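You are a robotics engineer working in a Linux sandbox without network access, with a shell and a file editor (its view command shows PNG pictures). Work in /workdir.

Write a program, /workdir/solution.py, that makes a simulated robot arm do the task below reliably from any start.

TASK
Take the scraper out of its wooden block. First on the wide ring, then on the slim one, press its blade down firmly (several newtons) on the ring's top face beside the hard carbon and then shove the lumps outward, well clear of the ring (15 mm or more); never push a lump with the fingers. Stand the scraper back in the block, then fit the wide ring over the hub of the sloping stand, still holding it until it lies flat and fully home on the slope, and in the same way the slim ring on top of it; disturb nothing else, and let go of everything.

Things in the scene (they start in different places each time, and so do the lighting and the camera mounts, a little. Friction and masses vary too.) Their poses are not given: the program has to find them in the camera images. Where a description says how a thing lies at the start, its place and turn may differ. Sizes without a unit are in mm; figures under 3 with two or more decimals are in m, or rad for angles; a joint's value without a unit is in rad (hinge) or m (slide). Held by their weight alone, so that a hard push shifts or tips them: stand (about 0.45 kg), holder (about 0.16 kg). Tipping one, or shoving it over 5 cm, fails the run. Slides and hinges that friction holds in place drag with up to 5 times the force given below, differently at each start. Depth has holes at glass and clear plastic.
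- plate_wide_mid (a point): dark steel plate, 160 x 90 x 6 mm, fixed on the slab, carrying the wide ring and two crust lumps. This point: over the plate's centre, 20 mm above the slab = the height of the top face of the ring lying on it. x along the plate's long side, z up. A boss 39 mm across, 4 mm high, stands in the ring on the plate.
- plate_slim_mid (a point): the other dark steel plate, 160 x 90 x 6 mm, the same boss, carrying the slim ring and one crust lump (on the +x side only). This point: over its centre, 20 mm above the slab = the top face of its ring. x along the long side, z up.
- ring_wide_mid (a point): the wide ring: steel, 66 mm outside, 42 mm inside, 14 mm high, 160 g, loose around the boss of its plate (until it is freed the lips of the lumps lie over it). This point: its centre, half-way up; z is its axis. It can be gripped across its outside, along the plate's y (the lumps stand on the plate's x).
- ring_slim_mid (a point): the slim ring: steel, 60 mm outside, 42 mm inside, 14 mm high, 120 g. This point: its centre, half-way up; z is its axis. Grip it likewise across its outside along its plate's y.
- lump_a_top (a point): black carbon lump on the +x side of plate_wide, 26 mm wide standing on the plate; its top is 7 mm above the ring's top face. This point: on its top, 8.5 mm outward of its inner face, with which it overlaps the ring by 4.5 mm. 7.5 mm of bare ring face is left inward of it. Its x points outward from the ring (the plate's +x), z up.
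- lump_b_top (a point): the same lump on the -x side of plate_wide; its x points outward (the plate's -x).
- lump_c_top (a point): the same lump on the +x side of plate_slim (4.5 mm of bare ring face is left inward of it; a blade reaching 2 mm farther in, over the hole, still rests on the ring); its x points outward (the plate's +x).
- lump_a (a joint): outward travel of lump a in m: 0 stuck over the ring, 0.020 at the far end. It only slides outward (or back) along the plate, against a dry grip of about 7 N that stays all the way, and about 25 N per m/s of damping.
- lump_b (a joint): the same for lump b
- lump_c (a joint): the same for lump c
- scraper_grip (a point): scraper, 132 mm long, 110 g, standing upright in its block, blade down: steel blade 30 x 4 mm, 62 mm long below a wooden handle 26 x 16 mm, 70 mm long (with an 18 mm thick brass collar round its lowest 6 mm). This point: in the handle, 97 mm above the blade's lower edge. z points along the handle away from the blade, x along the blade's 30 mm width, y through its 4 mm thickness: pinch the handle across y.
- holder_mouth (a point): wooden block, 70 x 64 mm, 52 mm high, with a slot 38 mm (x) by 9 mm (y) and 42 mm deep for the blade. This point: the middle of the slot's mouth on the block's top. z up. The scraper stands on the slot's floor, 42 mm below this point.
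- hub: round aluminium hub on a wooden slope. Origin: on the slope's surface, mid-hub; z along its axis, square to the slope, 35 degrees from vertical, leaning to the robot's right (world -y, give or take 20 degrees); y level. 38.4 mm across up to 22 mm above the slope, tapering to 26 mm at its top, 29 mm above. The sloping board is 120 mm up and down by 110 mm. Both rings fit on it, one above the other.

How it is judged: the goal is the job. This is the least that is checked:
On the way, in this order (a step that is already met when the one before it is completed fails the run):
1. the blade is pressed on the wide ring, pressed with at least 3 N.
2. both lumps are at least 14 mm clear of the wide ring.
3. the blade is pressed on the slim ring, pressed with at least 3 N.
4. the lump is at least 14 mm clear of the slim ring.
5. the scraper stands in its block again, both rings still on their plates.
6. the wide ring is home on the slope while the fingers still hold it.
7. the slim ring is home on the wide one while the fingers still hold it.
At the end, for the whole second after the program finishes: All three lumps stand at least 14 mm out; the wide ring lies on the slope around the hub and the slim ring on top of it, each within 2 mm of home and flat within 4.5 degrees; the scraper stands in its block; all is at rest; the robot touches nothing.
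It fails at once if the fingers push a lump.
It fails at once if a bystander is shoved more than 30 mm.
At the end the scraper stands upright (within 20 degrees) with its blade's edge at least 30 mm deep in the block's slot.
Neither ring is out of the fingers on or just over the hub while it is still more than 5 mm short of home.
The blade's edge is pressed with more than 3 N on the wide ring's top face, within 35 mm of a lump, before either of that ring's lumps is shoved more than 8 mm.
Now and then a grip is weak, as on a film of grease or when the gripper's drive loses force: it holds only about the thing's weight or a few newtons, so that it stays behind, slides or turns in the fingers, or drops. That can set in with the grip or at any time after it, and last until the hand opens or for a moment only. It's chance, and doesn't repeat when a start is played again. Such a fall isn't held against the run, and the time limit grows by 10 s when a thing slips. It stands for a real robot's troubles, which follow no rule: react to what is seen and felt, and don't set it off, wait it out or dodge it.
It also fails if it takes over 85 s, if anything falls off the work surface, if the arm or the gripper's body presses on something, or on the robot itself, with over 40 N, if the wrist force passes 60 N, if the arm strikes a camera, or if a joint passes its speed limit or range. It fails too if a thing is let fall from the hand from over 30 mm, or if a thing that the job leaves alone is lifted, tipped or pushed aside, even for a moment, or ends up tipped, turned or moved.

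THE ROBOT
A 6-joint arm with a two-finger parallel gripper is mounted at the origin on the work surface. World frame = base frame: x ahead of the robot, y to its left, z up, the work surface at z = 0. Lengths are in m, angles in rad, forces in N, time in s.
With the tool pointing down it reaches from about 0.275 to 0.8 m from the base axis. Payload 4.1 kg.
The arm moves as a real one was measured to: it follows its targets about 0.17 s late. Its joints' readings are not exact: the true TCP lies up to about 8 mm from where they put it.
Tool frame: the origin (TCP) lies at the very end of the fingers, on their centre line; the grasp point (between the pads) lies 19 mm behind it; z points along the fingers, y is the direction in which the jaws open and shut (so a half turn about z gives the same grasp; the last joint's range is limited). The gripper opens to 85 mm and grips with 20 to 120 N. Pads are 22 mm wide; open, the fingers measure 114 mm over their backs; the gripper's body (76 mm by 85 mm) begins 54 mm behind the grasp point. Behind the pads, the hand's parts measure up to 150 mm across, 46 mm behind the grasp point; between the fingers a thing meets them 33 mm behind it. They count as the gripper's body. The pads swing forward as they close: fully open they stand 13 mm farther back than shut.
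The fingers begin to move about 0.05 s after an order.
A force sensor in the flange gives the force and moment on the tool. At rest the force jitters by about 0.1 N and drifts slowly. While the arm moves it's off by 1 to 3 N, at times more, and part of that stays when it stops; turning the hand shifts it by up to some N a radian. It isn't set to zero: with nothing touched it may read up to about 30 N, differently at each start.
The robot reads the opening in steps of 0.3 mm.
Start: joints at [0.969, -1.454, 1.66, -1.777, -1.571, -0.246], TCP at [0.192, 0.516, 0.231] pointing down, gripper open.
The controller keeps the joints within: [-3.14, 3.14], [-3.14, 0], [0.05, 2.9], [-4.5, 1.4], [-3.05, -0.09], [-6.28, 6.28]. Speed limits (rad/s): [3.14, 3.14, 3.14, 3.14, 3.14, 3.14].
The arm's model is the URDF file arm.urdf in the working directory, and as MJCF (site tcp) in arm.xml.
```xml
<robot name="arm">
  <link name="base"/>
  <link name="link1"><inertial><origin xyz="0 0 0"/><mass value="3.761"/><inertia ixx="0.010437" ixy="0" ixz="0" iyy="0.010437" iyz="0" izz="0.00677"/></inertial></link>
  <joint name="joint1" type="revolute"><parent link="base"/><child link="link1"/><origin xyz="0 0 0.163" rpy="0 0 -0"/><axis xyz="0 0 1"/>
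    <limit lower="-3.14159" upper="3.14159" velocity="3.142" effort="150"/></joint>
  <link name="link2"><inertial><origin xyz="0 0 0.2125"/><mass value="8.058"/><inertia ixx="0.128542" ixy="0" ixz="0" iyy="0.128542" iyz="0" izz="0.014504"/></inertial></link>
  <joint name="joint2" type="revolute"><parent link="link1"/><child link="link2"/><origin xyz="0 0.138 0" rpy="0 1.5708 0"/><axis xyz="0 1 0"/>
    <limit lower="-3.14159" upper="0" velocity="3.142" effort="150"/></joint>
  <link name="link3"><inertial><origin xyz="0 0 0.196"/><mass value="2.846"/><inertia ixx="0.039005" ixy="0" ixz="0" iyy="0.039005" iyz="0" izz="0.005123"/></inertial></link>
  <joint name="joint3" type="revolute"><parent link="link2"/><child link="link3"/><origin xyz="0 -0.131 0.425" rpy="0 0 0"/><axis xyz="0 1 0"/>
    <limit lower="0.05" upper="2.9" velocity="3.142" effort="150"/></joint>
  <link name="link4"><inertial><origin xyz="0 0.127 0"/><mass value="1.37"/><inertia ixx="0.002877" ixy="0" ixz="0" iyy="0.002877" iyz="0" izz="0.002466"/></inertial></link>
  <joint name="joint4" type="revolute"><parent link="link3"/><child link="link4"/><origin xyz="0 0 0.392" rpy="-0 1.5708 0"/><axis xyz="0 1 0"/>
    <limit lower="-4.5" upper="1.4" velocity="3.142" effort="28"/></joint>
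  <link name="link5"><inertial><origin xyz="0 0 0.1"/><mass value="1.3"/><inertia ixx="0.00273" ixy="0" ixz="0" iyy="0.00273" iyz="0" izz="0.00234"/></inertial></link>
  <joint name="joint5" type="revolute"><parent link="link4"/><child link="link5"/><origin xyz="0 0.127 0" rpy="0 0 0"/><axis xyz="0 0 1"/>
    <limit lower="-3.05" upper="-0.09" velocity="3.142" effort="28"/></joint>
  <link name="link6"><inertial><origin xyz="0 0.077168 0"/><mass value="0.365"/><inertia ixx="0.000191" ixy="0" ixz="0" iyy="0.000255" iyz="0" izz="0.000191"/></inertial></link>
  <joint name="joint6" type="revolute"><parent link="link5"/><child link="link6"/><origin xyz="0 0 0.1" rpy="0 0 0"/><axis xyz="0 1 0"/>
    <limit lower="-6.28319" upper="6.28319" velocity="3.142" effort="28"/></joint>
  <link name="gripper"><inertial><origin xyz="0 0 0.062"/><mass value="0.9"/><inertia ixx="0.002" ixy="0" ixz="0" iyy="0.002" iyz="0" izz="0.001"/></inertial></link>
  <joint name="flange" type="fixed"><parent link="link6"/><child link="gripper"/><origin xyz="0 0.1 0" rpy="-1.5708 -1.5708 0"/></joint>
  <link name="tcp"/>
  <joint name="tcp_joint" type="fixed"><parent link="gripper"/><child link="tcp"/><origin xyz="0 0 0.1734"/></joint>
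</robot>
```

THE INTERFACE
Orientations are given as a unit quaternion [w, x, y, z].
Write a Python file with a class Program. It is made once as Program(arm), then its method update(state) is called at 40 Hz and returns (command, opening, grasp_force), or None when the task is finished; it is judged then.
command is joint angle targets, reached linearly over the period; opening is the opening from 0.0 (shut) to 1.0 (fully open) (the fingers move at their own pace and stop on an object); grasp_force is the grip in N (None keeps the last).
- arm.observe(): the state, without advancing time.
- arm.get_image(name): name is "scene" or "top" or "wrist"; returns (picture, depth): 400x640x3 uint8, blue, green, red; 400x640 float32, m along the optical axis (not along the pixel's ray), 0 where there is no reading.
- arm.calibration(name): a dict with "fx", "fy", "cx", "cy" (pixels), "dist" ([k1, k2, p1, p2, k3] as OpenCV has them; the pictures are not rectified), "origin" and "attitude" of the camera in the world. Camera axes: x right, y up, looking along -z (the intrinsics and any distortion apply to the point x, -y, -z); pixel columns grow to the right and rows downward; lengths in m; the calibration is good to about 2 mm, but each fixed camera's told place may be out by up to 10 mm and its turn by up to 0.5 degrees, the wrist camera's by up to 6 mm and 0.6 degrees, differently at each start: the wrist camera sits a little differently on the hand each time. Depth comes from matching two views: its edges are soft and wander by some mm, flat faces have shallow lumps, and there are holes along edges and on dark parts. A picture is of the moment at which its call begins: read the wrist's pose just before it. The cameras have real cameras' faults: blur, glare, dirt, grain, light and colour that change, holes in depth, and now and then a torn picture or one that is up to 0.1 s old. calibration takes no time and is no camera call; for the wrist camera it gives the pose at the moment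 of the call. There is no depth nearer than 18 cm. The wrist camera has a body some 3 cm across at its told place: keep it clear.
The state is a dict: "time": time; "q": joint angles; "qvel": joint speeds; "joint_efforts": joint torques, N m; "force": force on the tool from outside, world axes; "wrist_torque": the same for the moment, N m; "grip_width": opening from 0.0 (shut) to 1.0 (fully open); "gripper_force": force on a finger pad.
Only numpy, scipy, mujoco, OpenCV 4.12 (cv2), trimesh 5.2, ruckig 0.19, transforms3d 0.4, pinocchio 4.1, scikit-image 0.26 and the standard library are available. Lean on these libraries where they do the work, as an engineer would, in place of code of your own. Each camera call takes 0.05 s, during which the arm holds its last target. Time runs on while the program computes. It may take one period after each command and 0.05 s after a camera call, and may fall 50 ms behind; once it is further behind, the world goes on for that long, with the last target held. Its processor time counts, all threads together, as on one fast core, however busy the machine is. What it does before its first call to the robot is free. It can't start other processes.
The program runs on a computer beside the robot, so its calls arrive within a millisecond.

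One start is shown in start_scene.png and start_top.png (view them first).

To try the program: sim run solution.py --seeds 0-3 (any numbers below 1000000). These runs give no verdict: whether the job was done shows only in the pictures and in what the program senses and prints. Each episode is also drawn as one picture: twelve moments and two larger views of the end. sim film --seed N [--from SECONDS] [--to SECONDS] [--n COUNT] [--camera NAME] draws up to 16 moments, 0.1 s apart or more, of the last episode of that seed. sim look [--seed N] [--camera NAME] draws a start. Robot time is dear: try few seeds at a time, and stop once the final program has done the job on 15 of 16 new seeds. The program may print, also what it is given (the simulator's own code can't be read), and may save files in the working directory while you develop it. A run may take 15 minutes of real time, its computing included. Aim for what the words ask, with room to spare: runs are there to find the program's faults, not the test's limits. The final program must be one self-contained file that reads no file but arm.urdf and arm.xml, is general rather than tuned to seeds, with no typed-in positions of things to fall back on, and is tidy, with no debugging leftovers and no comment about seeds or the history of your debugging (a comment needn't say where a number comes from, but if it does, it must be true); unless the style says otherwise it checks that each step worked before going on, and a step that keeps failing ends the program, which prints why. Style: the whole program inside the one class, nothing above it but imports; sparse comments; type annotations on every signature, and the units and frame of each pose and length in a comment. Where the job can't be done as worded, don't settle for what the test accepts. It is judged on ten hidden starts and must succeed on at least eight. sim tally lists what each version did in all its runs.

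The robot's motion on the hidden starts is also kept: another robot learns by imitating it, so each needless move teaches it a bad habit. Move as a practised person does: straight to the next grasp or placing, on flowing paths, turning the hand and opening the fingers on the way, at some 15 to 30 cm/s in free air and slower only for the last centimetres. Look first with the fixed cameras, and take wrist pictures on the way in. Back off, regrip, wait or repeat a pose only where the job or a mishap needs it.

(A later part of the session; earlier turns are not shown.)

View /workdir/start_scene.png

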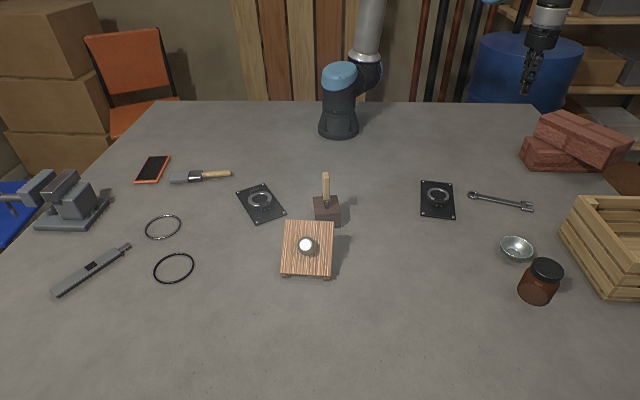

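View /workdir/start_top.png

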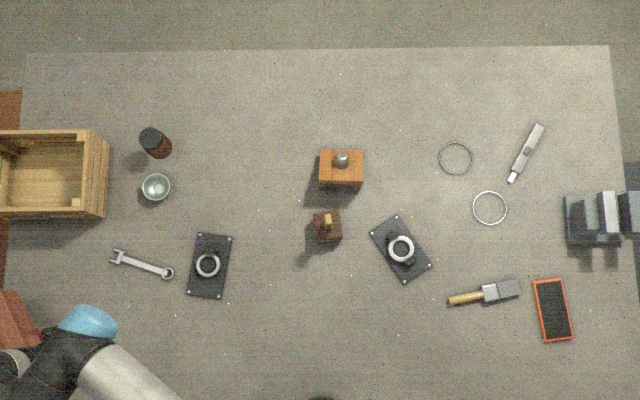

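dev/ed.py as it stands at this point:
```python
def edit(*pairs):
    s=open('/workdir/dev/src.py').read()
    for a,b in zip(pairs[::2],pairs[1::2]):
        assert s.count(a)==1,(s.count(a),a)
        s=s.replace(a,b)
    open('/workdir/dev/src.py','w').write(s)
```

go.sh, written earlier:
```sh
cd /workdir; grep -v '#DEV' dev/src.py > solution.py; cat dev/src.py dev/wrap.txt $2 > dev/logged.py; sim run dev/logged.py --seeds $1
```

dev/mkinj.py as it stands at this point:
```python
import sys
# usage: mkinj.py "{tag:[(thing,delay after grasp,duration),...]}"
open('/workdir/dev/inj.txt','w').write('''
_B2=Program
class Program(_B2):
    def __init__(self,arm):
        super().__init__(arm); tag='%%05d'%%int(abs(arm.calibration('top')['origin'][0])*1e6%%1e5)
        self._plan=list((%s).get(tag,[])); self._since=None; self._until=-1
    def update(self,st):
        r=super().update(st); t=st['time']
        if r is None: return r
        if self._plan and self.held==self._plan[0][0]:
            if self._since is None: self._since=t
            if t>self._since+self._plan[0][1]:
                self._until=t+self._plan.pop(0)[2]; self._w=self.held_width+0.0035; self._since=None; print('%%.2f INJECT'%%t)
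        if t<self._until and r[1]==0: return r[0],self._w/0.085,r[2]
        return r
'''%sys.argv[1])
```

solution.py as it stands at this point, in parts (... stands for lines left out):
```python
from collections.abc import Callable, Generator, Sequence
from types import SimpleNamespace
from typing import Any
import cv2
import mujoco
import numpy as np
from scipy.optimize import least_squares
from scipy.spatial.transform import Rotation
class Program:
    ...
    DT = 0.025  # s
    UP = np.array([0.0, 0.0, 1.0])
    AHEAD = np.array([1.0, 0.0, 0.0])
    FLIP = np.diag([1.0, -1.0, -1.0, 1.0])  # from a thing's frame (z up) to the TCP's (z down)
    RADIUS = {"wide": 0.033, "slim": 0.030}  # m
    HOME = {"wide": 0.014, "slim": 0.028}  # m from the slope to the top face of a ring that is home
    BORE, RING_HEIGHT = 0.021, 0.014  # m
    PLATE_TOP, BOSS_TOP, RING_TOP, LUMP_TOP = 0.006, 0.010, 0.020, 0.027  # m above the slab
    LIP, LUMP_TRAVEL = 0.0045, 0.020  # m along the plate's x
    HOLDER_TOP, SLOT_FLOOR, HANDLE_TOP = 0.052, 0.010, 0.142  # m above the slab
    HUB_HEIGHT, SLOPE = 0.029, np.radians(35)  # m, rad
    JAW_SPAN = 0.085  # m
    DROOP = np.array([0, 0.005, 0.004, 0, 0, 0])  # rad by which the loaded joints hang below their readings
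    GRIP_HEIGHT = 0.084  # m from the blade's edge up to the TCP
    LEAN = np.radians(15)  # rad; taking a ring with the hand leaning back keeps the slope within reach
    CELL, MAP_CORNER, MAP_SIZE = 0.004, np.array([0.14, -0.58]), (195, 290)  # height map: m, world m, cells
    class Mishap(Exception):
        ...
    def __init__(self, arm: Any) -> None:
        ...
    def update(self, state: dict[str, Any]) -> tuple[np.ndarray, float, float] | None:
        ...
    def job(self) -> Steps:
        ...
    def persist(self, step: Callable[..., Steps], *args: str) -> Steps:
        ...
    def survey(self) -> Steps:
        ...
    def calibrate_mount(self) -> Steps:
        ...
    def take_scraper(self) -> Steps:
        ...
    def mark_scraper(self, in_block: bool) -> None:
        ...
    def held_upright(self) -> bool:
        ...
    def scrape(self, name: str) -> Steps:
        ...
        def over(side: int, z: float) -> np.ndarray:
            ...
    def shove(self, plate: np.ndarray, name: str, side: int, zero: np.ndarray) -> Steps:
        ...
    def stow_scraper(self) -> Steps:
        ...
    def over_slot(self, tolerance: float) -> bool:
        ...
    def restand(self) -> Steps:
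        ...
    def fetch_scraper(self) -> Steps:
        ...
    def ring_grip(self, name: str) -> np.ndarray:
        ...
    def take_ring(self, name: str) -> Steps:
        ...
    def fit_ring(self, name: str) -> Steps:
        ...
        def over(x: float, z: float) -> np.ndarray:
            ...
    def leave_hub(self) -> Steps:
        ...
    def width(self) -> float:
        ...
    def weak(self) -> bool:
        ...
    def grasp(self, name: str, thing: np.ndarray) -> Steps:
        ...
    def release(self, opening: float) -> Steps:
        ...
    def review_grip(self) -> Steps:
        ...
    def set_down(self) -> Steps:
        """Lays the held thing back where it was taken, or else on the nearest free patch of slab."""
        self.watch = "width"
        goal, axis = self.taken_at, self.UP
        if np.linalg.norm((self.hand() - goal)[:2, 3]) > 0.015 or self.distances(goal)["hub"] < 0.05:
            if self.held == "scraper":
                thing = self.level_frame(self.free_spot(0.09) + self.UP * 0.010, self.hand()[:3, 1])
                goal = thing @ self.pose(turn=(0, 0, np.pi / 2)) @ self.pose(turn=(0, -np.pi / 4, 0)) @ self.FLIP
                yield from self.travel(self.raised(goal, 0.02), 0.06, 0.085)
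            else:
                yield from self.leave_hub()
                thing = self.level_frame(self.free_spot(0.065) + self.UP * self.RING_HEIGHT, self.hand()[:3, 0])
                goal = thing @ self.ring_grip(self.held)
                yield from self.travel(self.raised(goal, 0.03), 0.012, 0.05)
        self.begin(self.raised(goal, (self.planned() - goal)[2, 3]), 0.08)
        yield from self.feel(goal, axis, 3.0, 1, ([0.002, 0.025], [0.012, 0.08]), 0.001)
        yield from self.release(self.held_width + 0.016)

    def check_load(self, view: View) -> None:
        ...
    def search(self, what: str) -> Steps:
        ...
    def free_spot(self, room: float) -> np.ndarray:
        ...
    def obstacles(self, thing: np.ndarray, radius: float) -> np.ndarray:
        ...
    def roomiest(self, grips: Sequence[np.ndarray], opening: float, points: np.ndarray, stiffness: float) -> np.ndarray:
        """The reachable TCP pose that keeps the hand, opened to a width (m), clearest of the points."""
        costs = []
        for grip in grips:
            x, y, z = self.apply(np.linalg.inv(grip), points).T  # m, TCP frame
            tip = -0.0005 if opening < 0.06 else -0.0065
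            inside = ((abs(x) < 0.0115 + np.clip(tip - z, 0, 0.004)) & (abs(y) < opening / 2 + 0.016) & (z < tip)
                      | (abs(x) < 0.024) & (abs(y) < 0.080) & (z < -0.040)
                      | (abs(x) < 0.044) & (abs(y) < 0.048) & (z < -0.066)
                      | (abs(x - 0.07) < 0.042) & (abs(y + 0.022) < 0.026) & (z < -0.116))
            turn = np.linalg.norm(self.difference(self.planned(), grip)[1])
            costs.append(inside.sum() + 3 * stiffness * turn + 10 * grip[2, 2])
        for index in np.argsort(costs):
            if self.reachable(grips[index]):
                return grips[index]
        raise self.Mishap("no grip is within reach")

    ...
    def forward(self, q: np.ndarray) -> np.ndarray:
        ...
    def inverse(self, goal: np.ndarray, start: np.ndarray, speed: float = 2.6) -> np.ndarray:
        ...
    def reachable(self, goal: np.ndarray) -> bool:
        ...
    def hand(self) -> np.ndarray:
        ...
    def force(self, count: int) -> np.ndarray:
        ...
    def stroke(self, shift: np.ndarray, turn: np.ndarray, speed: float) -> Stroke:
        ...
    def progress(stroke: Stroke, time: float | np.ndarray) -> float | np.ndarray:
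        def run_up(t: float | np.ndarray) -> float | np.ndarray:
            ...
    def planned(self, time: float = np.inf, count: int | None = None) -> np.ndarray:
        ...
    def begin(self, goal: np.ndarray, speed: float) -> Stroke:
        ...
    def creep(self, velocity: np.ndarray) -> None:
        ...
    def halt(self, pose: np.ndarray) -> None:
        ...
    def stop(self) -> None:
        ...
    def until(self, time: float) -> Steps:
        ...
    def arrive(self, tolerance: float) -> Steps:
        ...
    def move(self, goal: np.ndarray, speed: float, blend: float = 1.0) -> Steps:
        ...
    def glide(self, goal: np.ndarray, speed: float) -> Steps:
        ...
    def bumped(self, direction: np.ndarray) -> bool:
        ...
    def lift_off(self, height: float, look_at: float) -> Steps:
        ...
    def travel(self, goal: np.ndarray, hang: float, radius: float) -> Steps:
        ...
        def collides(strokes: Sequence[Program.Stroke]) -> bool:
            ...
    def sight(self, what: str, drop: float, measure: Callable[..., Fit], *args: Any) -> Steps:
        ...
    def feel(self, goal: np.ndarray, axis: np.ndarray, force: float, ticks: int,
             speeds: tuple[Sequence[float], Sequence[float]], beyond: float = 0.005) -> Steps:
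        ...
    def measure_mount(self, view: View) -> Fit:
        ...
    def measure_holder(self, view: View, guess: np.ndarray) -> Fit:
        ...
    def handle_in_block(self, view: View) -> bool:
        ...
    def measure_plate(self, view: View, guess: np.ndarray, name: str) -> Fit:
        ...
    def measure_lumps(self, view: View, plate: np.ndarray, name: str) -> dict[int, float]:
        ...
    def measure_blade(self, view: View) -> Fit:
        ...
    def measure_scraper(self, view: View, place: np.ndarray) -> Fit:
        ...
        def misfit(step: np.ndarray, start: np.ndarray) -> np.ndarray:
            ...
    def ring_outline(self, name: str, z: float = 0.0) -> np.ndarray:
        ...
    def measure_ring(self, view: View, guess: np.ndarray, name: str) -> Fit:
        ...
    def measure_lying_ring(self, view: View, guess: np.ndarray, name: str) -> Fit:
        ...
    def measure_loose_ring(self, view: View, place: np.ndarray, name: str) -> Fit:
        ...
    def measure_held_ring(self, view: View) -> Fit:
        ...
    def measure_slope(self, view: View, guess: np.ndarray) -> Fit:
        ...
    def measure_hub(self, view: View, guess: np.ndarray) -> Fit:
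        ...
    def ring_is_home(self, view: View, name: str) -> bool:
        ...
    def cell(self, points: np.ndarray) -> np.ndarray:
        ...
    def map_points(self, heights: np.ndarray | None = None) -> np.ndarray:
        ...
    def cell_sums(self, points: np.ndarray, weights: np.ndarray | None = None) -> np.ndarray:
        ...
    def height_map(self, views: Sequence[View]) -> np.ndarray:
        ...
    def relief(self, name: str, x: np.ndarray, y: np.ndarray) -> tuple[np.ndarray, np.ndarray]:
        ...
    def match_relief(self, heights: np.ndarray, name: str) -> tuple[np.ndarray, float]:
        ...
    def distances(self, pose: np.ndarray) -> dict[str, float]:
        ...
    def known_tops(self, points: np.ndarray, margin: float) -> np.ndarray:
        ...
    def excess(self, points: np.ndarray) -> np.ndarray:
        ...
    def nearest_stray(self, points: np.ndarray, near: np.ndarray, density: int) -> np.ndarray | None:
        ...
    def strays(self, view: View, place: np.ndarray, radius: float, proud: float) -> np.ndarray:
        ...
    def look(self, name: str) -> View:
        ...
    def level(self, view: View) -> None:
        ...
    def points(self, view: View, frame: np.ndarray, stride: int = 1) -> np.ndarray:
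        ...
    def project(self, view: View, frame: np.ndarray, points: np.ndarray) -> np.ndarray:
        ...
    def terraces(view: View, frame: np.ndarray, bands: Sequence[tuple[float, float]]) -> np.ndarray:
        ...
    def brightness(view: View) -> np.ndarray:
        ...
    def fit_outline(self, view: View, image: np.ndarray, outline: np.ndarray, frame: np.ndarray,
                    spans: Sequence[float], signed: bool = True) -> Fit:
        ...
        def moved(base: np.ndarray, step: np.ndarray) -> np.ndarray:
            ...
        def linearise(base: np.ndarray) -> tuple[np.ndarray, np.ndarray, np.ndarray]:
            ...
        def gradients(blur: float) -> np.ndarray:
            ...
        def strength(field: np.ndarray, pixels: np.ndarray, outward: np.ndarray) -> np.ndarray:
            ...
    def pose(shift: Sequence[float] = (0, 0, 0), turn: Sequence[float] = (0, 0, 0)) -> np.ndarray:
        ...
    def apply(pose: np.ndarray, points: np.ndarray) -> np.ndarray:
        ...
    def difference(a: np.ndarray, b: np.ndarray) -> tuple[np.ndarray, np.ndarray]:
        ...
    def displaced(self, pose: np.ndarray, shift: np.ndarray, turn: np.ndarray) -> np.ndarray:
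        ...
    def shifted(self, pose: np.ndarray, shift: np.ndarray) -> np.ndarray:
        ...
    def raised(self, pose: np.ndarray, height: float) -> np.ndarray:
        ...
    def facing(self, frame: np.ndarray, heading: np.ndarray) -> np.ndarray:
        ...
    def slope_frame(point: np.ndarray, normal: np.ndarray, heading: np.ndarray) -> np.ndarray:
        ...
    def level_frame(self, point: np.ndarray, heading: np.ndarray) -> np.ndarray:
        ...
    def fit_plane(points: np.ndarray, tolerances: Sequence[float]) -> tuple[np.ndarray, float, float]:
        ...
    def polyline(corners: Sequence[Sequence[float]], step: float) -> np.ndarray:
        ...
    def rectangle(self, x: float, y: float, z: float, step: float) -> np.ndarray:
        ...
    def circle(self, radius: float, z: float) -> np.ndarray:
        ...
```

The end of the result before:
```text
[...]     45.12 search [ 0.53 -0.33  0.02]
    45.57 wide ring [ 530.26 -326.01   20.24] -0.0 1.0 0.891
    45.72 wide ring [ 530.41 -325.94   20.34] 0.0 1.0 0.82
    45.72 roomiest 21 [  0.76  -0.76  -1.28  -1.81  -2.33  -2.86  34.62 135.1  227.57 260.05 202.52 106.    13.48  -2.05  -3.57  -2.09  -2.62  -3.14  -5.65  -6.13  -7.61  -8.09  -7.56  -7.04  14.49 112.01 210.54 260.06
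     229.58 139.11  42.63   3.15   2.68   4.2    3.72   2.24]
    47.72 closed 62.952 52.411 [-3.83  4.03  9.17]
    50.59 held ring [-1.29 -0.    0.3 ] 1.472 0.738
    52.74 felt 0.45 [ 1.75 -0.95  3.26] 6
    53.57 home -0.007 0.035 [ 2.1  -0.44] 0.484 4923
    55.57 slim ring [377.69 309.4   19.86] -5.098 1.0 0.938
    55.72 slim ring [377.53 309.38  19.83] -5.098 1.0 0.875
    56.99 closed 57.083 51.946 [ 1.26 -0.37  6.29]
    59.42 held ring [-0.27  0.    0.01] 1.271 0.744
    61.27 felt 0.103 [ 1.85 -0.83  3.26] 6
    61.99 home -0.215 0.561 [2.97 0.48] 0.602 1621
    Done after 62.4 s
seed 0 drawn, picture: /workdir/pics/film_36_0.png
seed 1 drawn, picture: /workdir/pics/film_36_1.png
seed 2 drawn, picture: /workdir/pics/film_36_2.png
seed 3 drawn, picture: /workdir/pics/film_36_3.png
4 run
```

```bash
cd /workdir/dev; python3 - <<'E'
from ed import edit
edit('''        """Lays the held thing back where it was taken, or else on the nearest free patch of slab."""
        self.watch = "width"
        goal, axis = self.taken_at, self.UP
''','''        """Lays the held thing back where it was taken, or else on the nearest free patch of slab.

        A ring that has not moved in the fingers is gripped afresh on the spot.
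        """
        self.watch = "width"
        name, goal = self.held, self.taken_at
''','''        yield from self.feel(goal, axis, 3.0, 1, ([0.002, 0.025], [0.012, 0.08]), 0.001)
        yield from self.release(self.held_width + 0.016)
''','''        gap, _ = yield from self.feel(goal, self.UP, 3.0, 1, ([0.002, 0.03], [0.010, 0.08]), 0.0)
        self.halt(self.hand())
        yield from self.release(self.held_width + 0.016)
        if name in self.RADIUS and gap < 0.002 and not self.slipped:
            yield from self.grasp(name, goal @ self.load)
''',
'''            self.note("held ring"''','''            if abs(shift @ ring[:3, 0]) > 0.0015 and not moved:
                self.load = self.load @ self.pose((shift @ ring[:3, 0], 0, 0))
            self.note("held ring"''',
"costs.append(inside.sum() + 3","costs.append(max(inside.sum() - 6, 0) + 3",
'''self.note("roomiest", index, np.array(costs))''','''self.note("roomiest", index, len(costs), costs[index])''')
E
cat > mkrand.py <<'E'
import sys
s=open('/workdir/dev/mkinj.py').read()
sys.argv=['','{}']; exec(s)
t=open('/workdir/dev/inj.txt').read().replace("list(({}).get(tag,[]))","self._mk(int(tag))")
t+='''    def _mk(self,tag):
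        g=np.random.default_rng(tag); P=[]
        P.append(('scraper',g.uniform(0.3,17.5),g.choice([0.1,0.15,0.6,0.6])))
        P.append((str(g.choice(['wide','slim'])),g.uniform(0.3,3.6),g.choice([0.1,0.35,0.35,0.35])))
        print('plan',[(a,round(float(b),1),float(c)) for a,b,c in P]); return P
'''
open('/workdir/dev/inj.txt','w').write(t)
E
cat > flt.sh <<'E'
grep -v -E ' (blade|handle|hub|holder|wide plate|slim plate|shoved|mount|wide|slim|lumps|held ring|home) [\[0-9{-]|felt .* (10|6)$|closed 14.671|drawn|printed:'
E
python3 mkrand.py; bash go.sh 4-11 dev/inj.txt > log.txt; bash flt.sh < log.txt
```

```text
seed 4: stopped at 20.01 s: the force at the wrist passed 60 N (20.01 s, 0.3 s of it while the program computed)
  peaks (forces smoothed over 0.04 s; joint_speed as a share of its limit): {'wrist_N': 60.22, 'joint_speed': 0.54}
    tag 94606
    plan [('scraper', 9.2, 0.6), ('wide', 2.1, 0.35)]
    13.97 INJECT
    14.1 s: the grip went weak
    14.7 s: the scraper one is leaving the fingers
    15.68 search [0.31 0.27 0.04]
    16.93 scraper [457.19 326.59  -8.22] -59.963 0.021 0.837
    17.07 scraper [456.91 325.91  -6.5 ] 52.401 0.006 0.903
    17.07 roomiest 3 6 358.775
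seed 5: stopped at 8.17 s: the force at the wrist passed 60 N (8.17 s, 0.29 s of it while the program computed)
  peaks (forces smoothed over 0.04 s; joint_speed as a share of its limit): {'wrist_N': 65.51, 'joint_speed': 0.49}
    tag 04759
    plan [('scraper', 2.5, 0.1), ('slim', 1.2, 0.35)]
    7.14 INJECT
    7.2 s: the grip went weak
    8.14 felt 27.166 [-6.81  4.12 78.87] 1
seed 6: ran (50.1 s, 0.3 s of it while the program computed)
  peaks (forces smoothed over 0.04 s; joint_speed as a share of its limit): {'wrist_N': 24.75, 'joint_speed': 0.6}
    tag 30157
    plan [('scraper', 12.3, 0.1), ('slim', 2.3, 0.35)]
    17.05 INJECT
    17.1 s: the grip went weak
    17.35 felt -0.357 [-1.36  1.11  6.44] 1
    25.90 felt -0.209 [-2.35  0.72 12.27] 1
    28.23 wide ring [582.22 270.49  20.88] 9.626 1.0 0.836
    28.38 wide ring [582.18 270.39  20.94] 9.626 1.0 0.766
    29.65 closed 64.019 53.115 [0.65 0.7  7.19]
    35.95 slim ring [ 600.63 -173.5    20.82] -17.735 1.0 0.805
    36.10 slim ring [ 600.75 -173.63   20.89] -17.735 1.0 0.82
    37.38 closed 56.55 52.453 [ 0.44 -0.34  2.95]
    37.5 s: the grip went weak
    37.70 felt -0.114 [-0.33  0.2   1.7 ] 0
    38.15 closed 56.55 52.823 [ 0.99 -0.41  1.69]
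    39.73 INJECT
    39.8 s: the grip went weak
    40.2 s: the slim one is leaving the fingers
    41.50 search [0.72 0.07 0.02]
    42.50 slim ring [737.85  69.42  14.9 ] -0.0 1.0 0.883
    42.65 slim ring [738.1   69.4   15.09] -0.0 1.0 0.883
    42.65 roomiest 18 36 -9.657
    44.27 closed 57.35 52.003 [-0.65 -0.4   5.66]
    Done after 48.8 s
seed 7: stopped at 20.83 s: the force at the wrist passed 60 N (20.83 s, 0.3 s of it while the program computed)
  peaks (forces smoothed over 0.04 s; joint_speed as a share of its limit): {'wrist_N': 61.22, 'joint_speed': 0.48}
    tag 88520
    plan [('scraper', 15.0, 0.15), ('wide', 2.3, 0.35)]
    19.93 INJECT
    20.0 s: the grip went weak
    20.2 s: the scraper one is leaving the fingers
seed 8: ran (64.83 s, 0.28 s of it while the program computed)
  peaks (forces smoothed over 0.04 s; joint_speed as a share of its limit): {'wrist_N': 24.53, 'joint_speed': 0.65}
    tag 26671
    plan [('scraper', 0.9, 0.15), ('slim', 2.0, 0.1)]
    6.05 INJECT
    6.1 s: the grip went weak
    6.3 s: the scraper one is leaving the fingers
    7.03 search [0.46 0.09 0.02]
    8.03 scraper [453.26   7.83   0.93] 174.364 0.116 0.951
    8.18 scraper [453.32   6.94   0.94] 174.579 0.113 0.941
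    8.18 roomiest 3 6 -8.787
    10.88 closed 22.407 118.655 [ 0.08 -0.06  5.94]
    10.88 roomiest 1 2 -1.319
    16.05 felt -2.635 [-3.13  0.02 14.68] 1
    38.88 felt -0.106 [-1.81  0.91  9.94] 1
    41.33 wide ring [427.68 198.91  19.53] 39.755 1.0 0.93
    41.48 wide ring [427.82 198.83  19.51] 39.755 1.0 0.891
    42.75 closed 64.019 52.896 [2.   0.72 8.  ]
    49.83 slim ring [ 436.7  -306.89   19.6 ] -42.818 1.0 0.945
    49.98 slim ring [ 436.55 -306.88   19.58] -42.818 1.0 0.922
    51.25 closed 57.617 51.868 [-0.05 -0.36  5.99]
    53.30 INJECT
    53.4 s: the grip went weak
    55.35 felt 4.691 [-3.33  0.62 12.3 ] 1
    56.38 search [0.6  0.05 0.02]
    56.85 slim ring [602.64  48.76  13.7 ] -0.0 1.0 0.875
    57.00 slim ring [602.64  48.58  13.88] 0.0 1.0 0.875
    57.00 roomiest 16 36 -8.615
    58.88 closed 57.617 51.791 [-0.21 -0.81  6.5 ]
    Done after 63.5 s
seed 9: stopped at 65.29 s: the program stopped with an error, or used up its computing time (65.29 s, 0.29 s of it while the program computed)
  peaks (forces smoothed over 0.04 s; joint_speed as a share of its limit): {'wrist_N': 24.53, 'joint_speed': 0.67}
    Traceback (most recent call last):
      File "/workdir/dev/logged.py", line 1298, in update
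        r=super().update(st); t=st['time']
      File "/workdir/dev/logged.py", line 1288, in update
        r=super().update(st)
      File "/workdir/dev/logged.py", line 88, in update
        next(self.steps)
        ~~~~^^^^^^^^^^^^
      File "/workdir/dev/logged.py", line 110, in job
        yield from self.persist(self.fit_ring, name)
      File "/workdir/dev/logged.py", line 118, in persist
        return (yield from step(*args))
                ^^^^^^^^^^^^^^^^^^^^^^
      File "/workdir/dev/logged.py", line 437, in fit_ring
        yield from self.lift_off(0.08, 0.03 + home / 2)
      File "/workdir/dev/logged.py", line 721, in lift_off
        self.look("wrist")
        ~~~~~~~~~^^^^^^^^^
      File "/workdir/dev/logged.py", line 1089, in look
        picture, depth = self.arm.get_image(name)
                         ~~~~~~~~~~~~~~~~~~^^^^^^
      File "/workdir/dev/logged.py", line 1283, in get_image
        c=arm.calibration(n); st=arm.observe(); im,d=arm.get_image(n); _pk.dump(('i',st['time'],n,c,im,d,st),f); return im,d
                                                                       ~~~~~~~~^^^^^^^^^^^^^^^^^^^^^^^^^^^^^^^^
    OSError: [Errno 27] File too large
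    tag 07704
    plan [('scraper', 10.4, 0.6), ('wide', 1.5, 0.35)]
    15.17 INJECT
    15.2 s: the grip went weak
    15.9 s: the scraper one is leaving the fingers
    16.87 search [0.46 0.17 0.04]
    17.57 scraper [455.43  96.32   1.83] 176.354 0.195 0.95
    17.72 scraper [452.67  96.41   1.66] 173.78 0.197 0.956
    17.87 scraper [456.17  96.72   2.06] 176.627 0.196 0.966
    17.87 roomiest 3 6 -9.155
    21.87 closed 22.14 118.433 [-0.01 -0.38  5.81]
    21.87 roomiest 1 2 -1.434
    26.67 felt 1.313 [-1.7  -1.48 10.01] 1
    33.4 s: the grip went weak
    33.92 felt -0.478 [-0.09 -0.7   3.7 ] 1
    42.27 felt -0.051 [-1.35  0.57  9.83] 1
    44.87 wide ring [ 466.85 -292.45   20.34] -4.264 1.0 0.875
    45.02 wide ring [ 466.89 -292.44   20.38] -4.264 1.0 0.922
    46.29 closed 64.019 52.854 [ 1.09 -0.44  8.91]
    47.84 INJECT
    47.9 s: the grip went weak
    48.3 s: the wide one is leaving the fingers
    49.69 search [ 0.62 -0.08  0.02]
    50.39 wide ring [620.91 -84.08  14.51] -0.0 1.0 0.992
    50.54 wide ring [621.06 -84.11  14.67] -0.0 1.0 0.977
    50.54 roomiest 18 36 -9.659
    52.24 closed 64.019 52.923 [ 0.15 -0.43  8.57]
    58.89 slim ring [461.69 254.48  20.17] -7.124 1.0 0.938
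    59.04 slim ring [461.8  254.58  20.21] -7.124 1.0 0.93
    60.32 closed 56.817 52.362 [ 0.47 -0.12  3.61]
seed 10: ran (29.62 s, 0.29 s of it while the program computed)
  peaks (forces smoothed over 0.04 s; joint_speed as a share of its limit): {'wrist_N': 46.37, 'joint_speed': 0.38}
    tag 31916
    plan [('scraper', 4.6, 0.15), ('slim', 2.3, 0.1)]
    9.37 INJECT
    10.5 s: bumped into something
    10.59 felt 18.866 [15.25  6.09  8.92] 1
    14.42 felt -5.039 [-0.63  0.09 -0.26] 0
    14.4 s: the blade did not land on the wide ring
    14.44 felt -5.234 [ 0.09 -0.15 -0.15] 0
    16.1 s: the scraper one has moved in the fingers
    17.24 felt 13.13 [-16.89  -0.43  66.9 ] 1
    21.27 felt -5.053 [-0.17 -0.16 -0.21] 0
    21.3 s: the blade did not land on the wide ring
    21.29 felt -5.243 [0.13 0.04 0.15] 0
    23.0 s: the scraper one has moved in the fingers
    24.27 felt 7.505 [-11.27  -0.9   46.01] 1
    28.29 felt -5.05 [0.11 0.39 0.2 ] 0
    28.3 s: the blade did not land on the wide ring
    Giving up: scrape wide keeps failing: the blade did not land on the wide ring
seed 11: ran (54.9 s, 0.28 s of it while the program computed)
  peaks (forces smoothed over 0.04 s; joint_speed as a share of its limit): {'wrist_N': 22.88, 'joint_speed': 0.55}
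    tag 99586
    plan [('scraper', 14.5, 0.6), ('slim', 2.4, 0.1)]
    19.55 INJECT
    19.6 s: the grip went weak
    20.3 s: the scraper one is leaving the fingers
    21.27 search [ 0.36 -0.23  0.05]
    22.40 scraper [ 421.49 -317.73   17.57] -142.74 0.175 0.942
    22.55 scraper [ 421.36 -320.12   17.25] -143.614 0.173 0.93
    22.70 scraper [ 420.93 -319.71   17.49] -143.814 0.171 0.956
    22.70 roomiest 3 6 -9.051
    25.48 closed 22.407 118.586 [-0.25 -0.56  2.27]
    25.48 roomiest 1 2 -1.099
    30.52 felt -1.084 [-1.5  -0.34 12.36] 1
    32.98 wide ring [554.99 102.28  19.66] -10.631 1.0 0.922
    33.12 wide ring [554.95 102.34  19.63] -10.631 1.0 0.859
    34.40 closed 64.019 53.177 [0.61 0.32 7.17]
    40.77 slim ring [ 385.77 -282.57   19.53] -64.432 1.0 0.836
    40.92 slim ring [ 385.88 -282.68   19.48] -64.432 1.0 0.797
    42.23 closed 57.617 52.07 [ 1.3  -0.65  6.11]
    44.60 INJECT
    44.7 s: the grip went weak
    44.8 s: the slim one is leaving the fingers
    46.10 search [ 0.67 -0.06  0.02]
    47.15 slim ring [686.97 -60.05  14.06] -0.0 1.0 0.938
    47.30 slim ring [687.02 -60.07  13.87] 0.0 1.0 0.875
    47.30 roomiest 18 36 -9.654
    48.98 closed 57.35 51.885 [-1.04  0.04  6.21]
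    Done after 53.6 s
8 run
```

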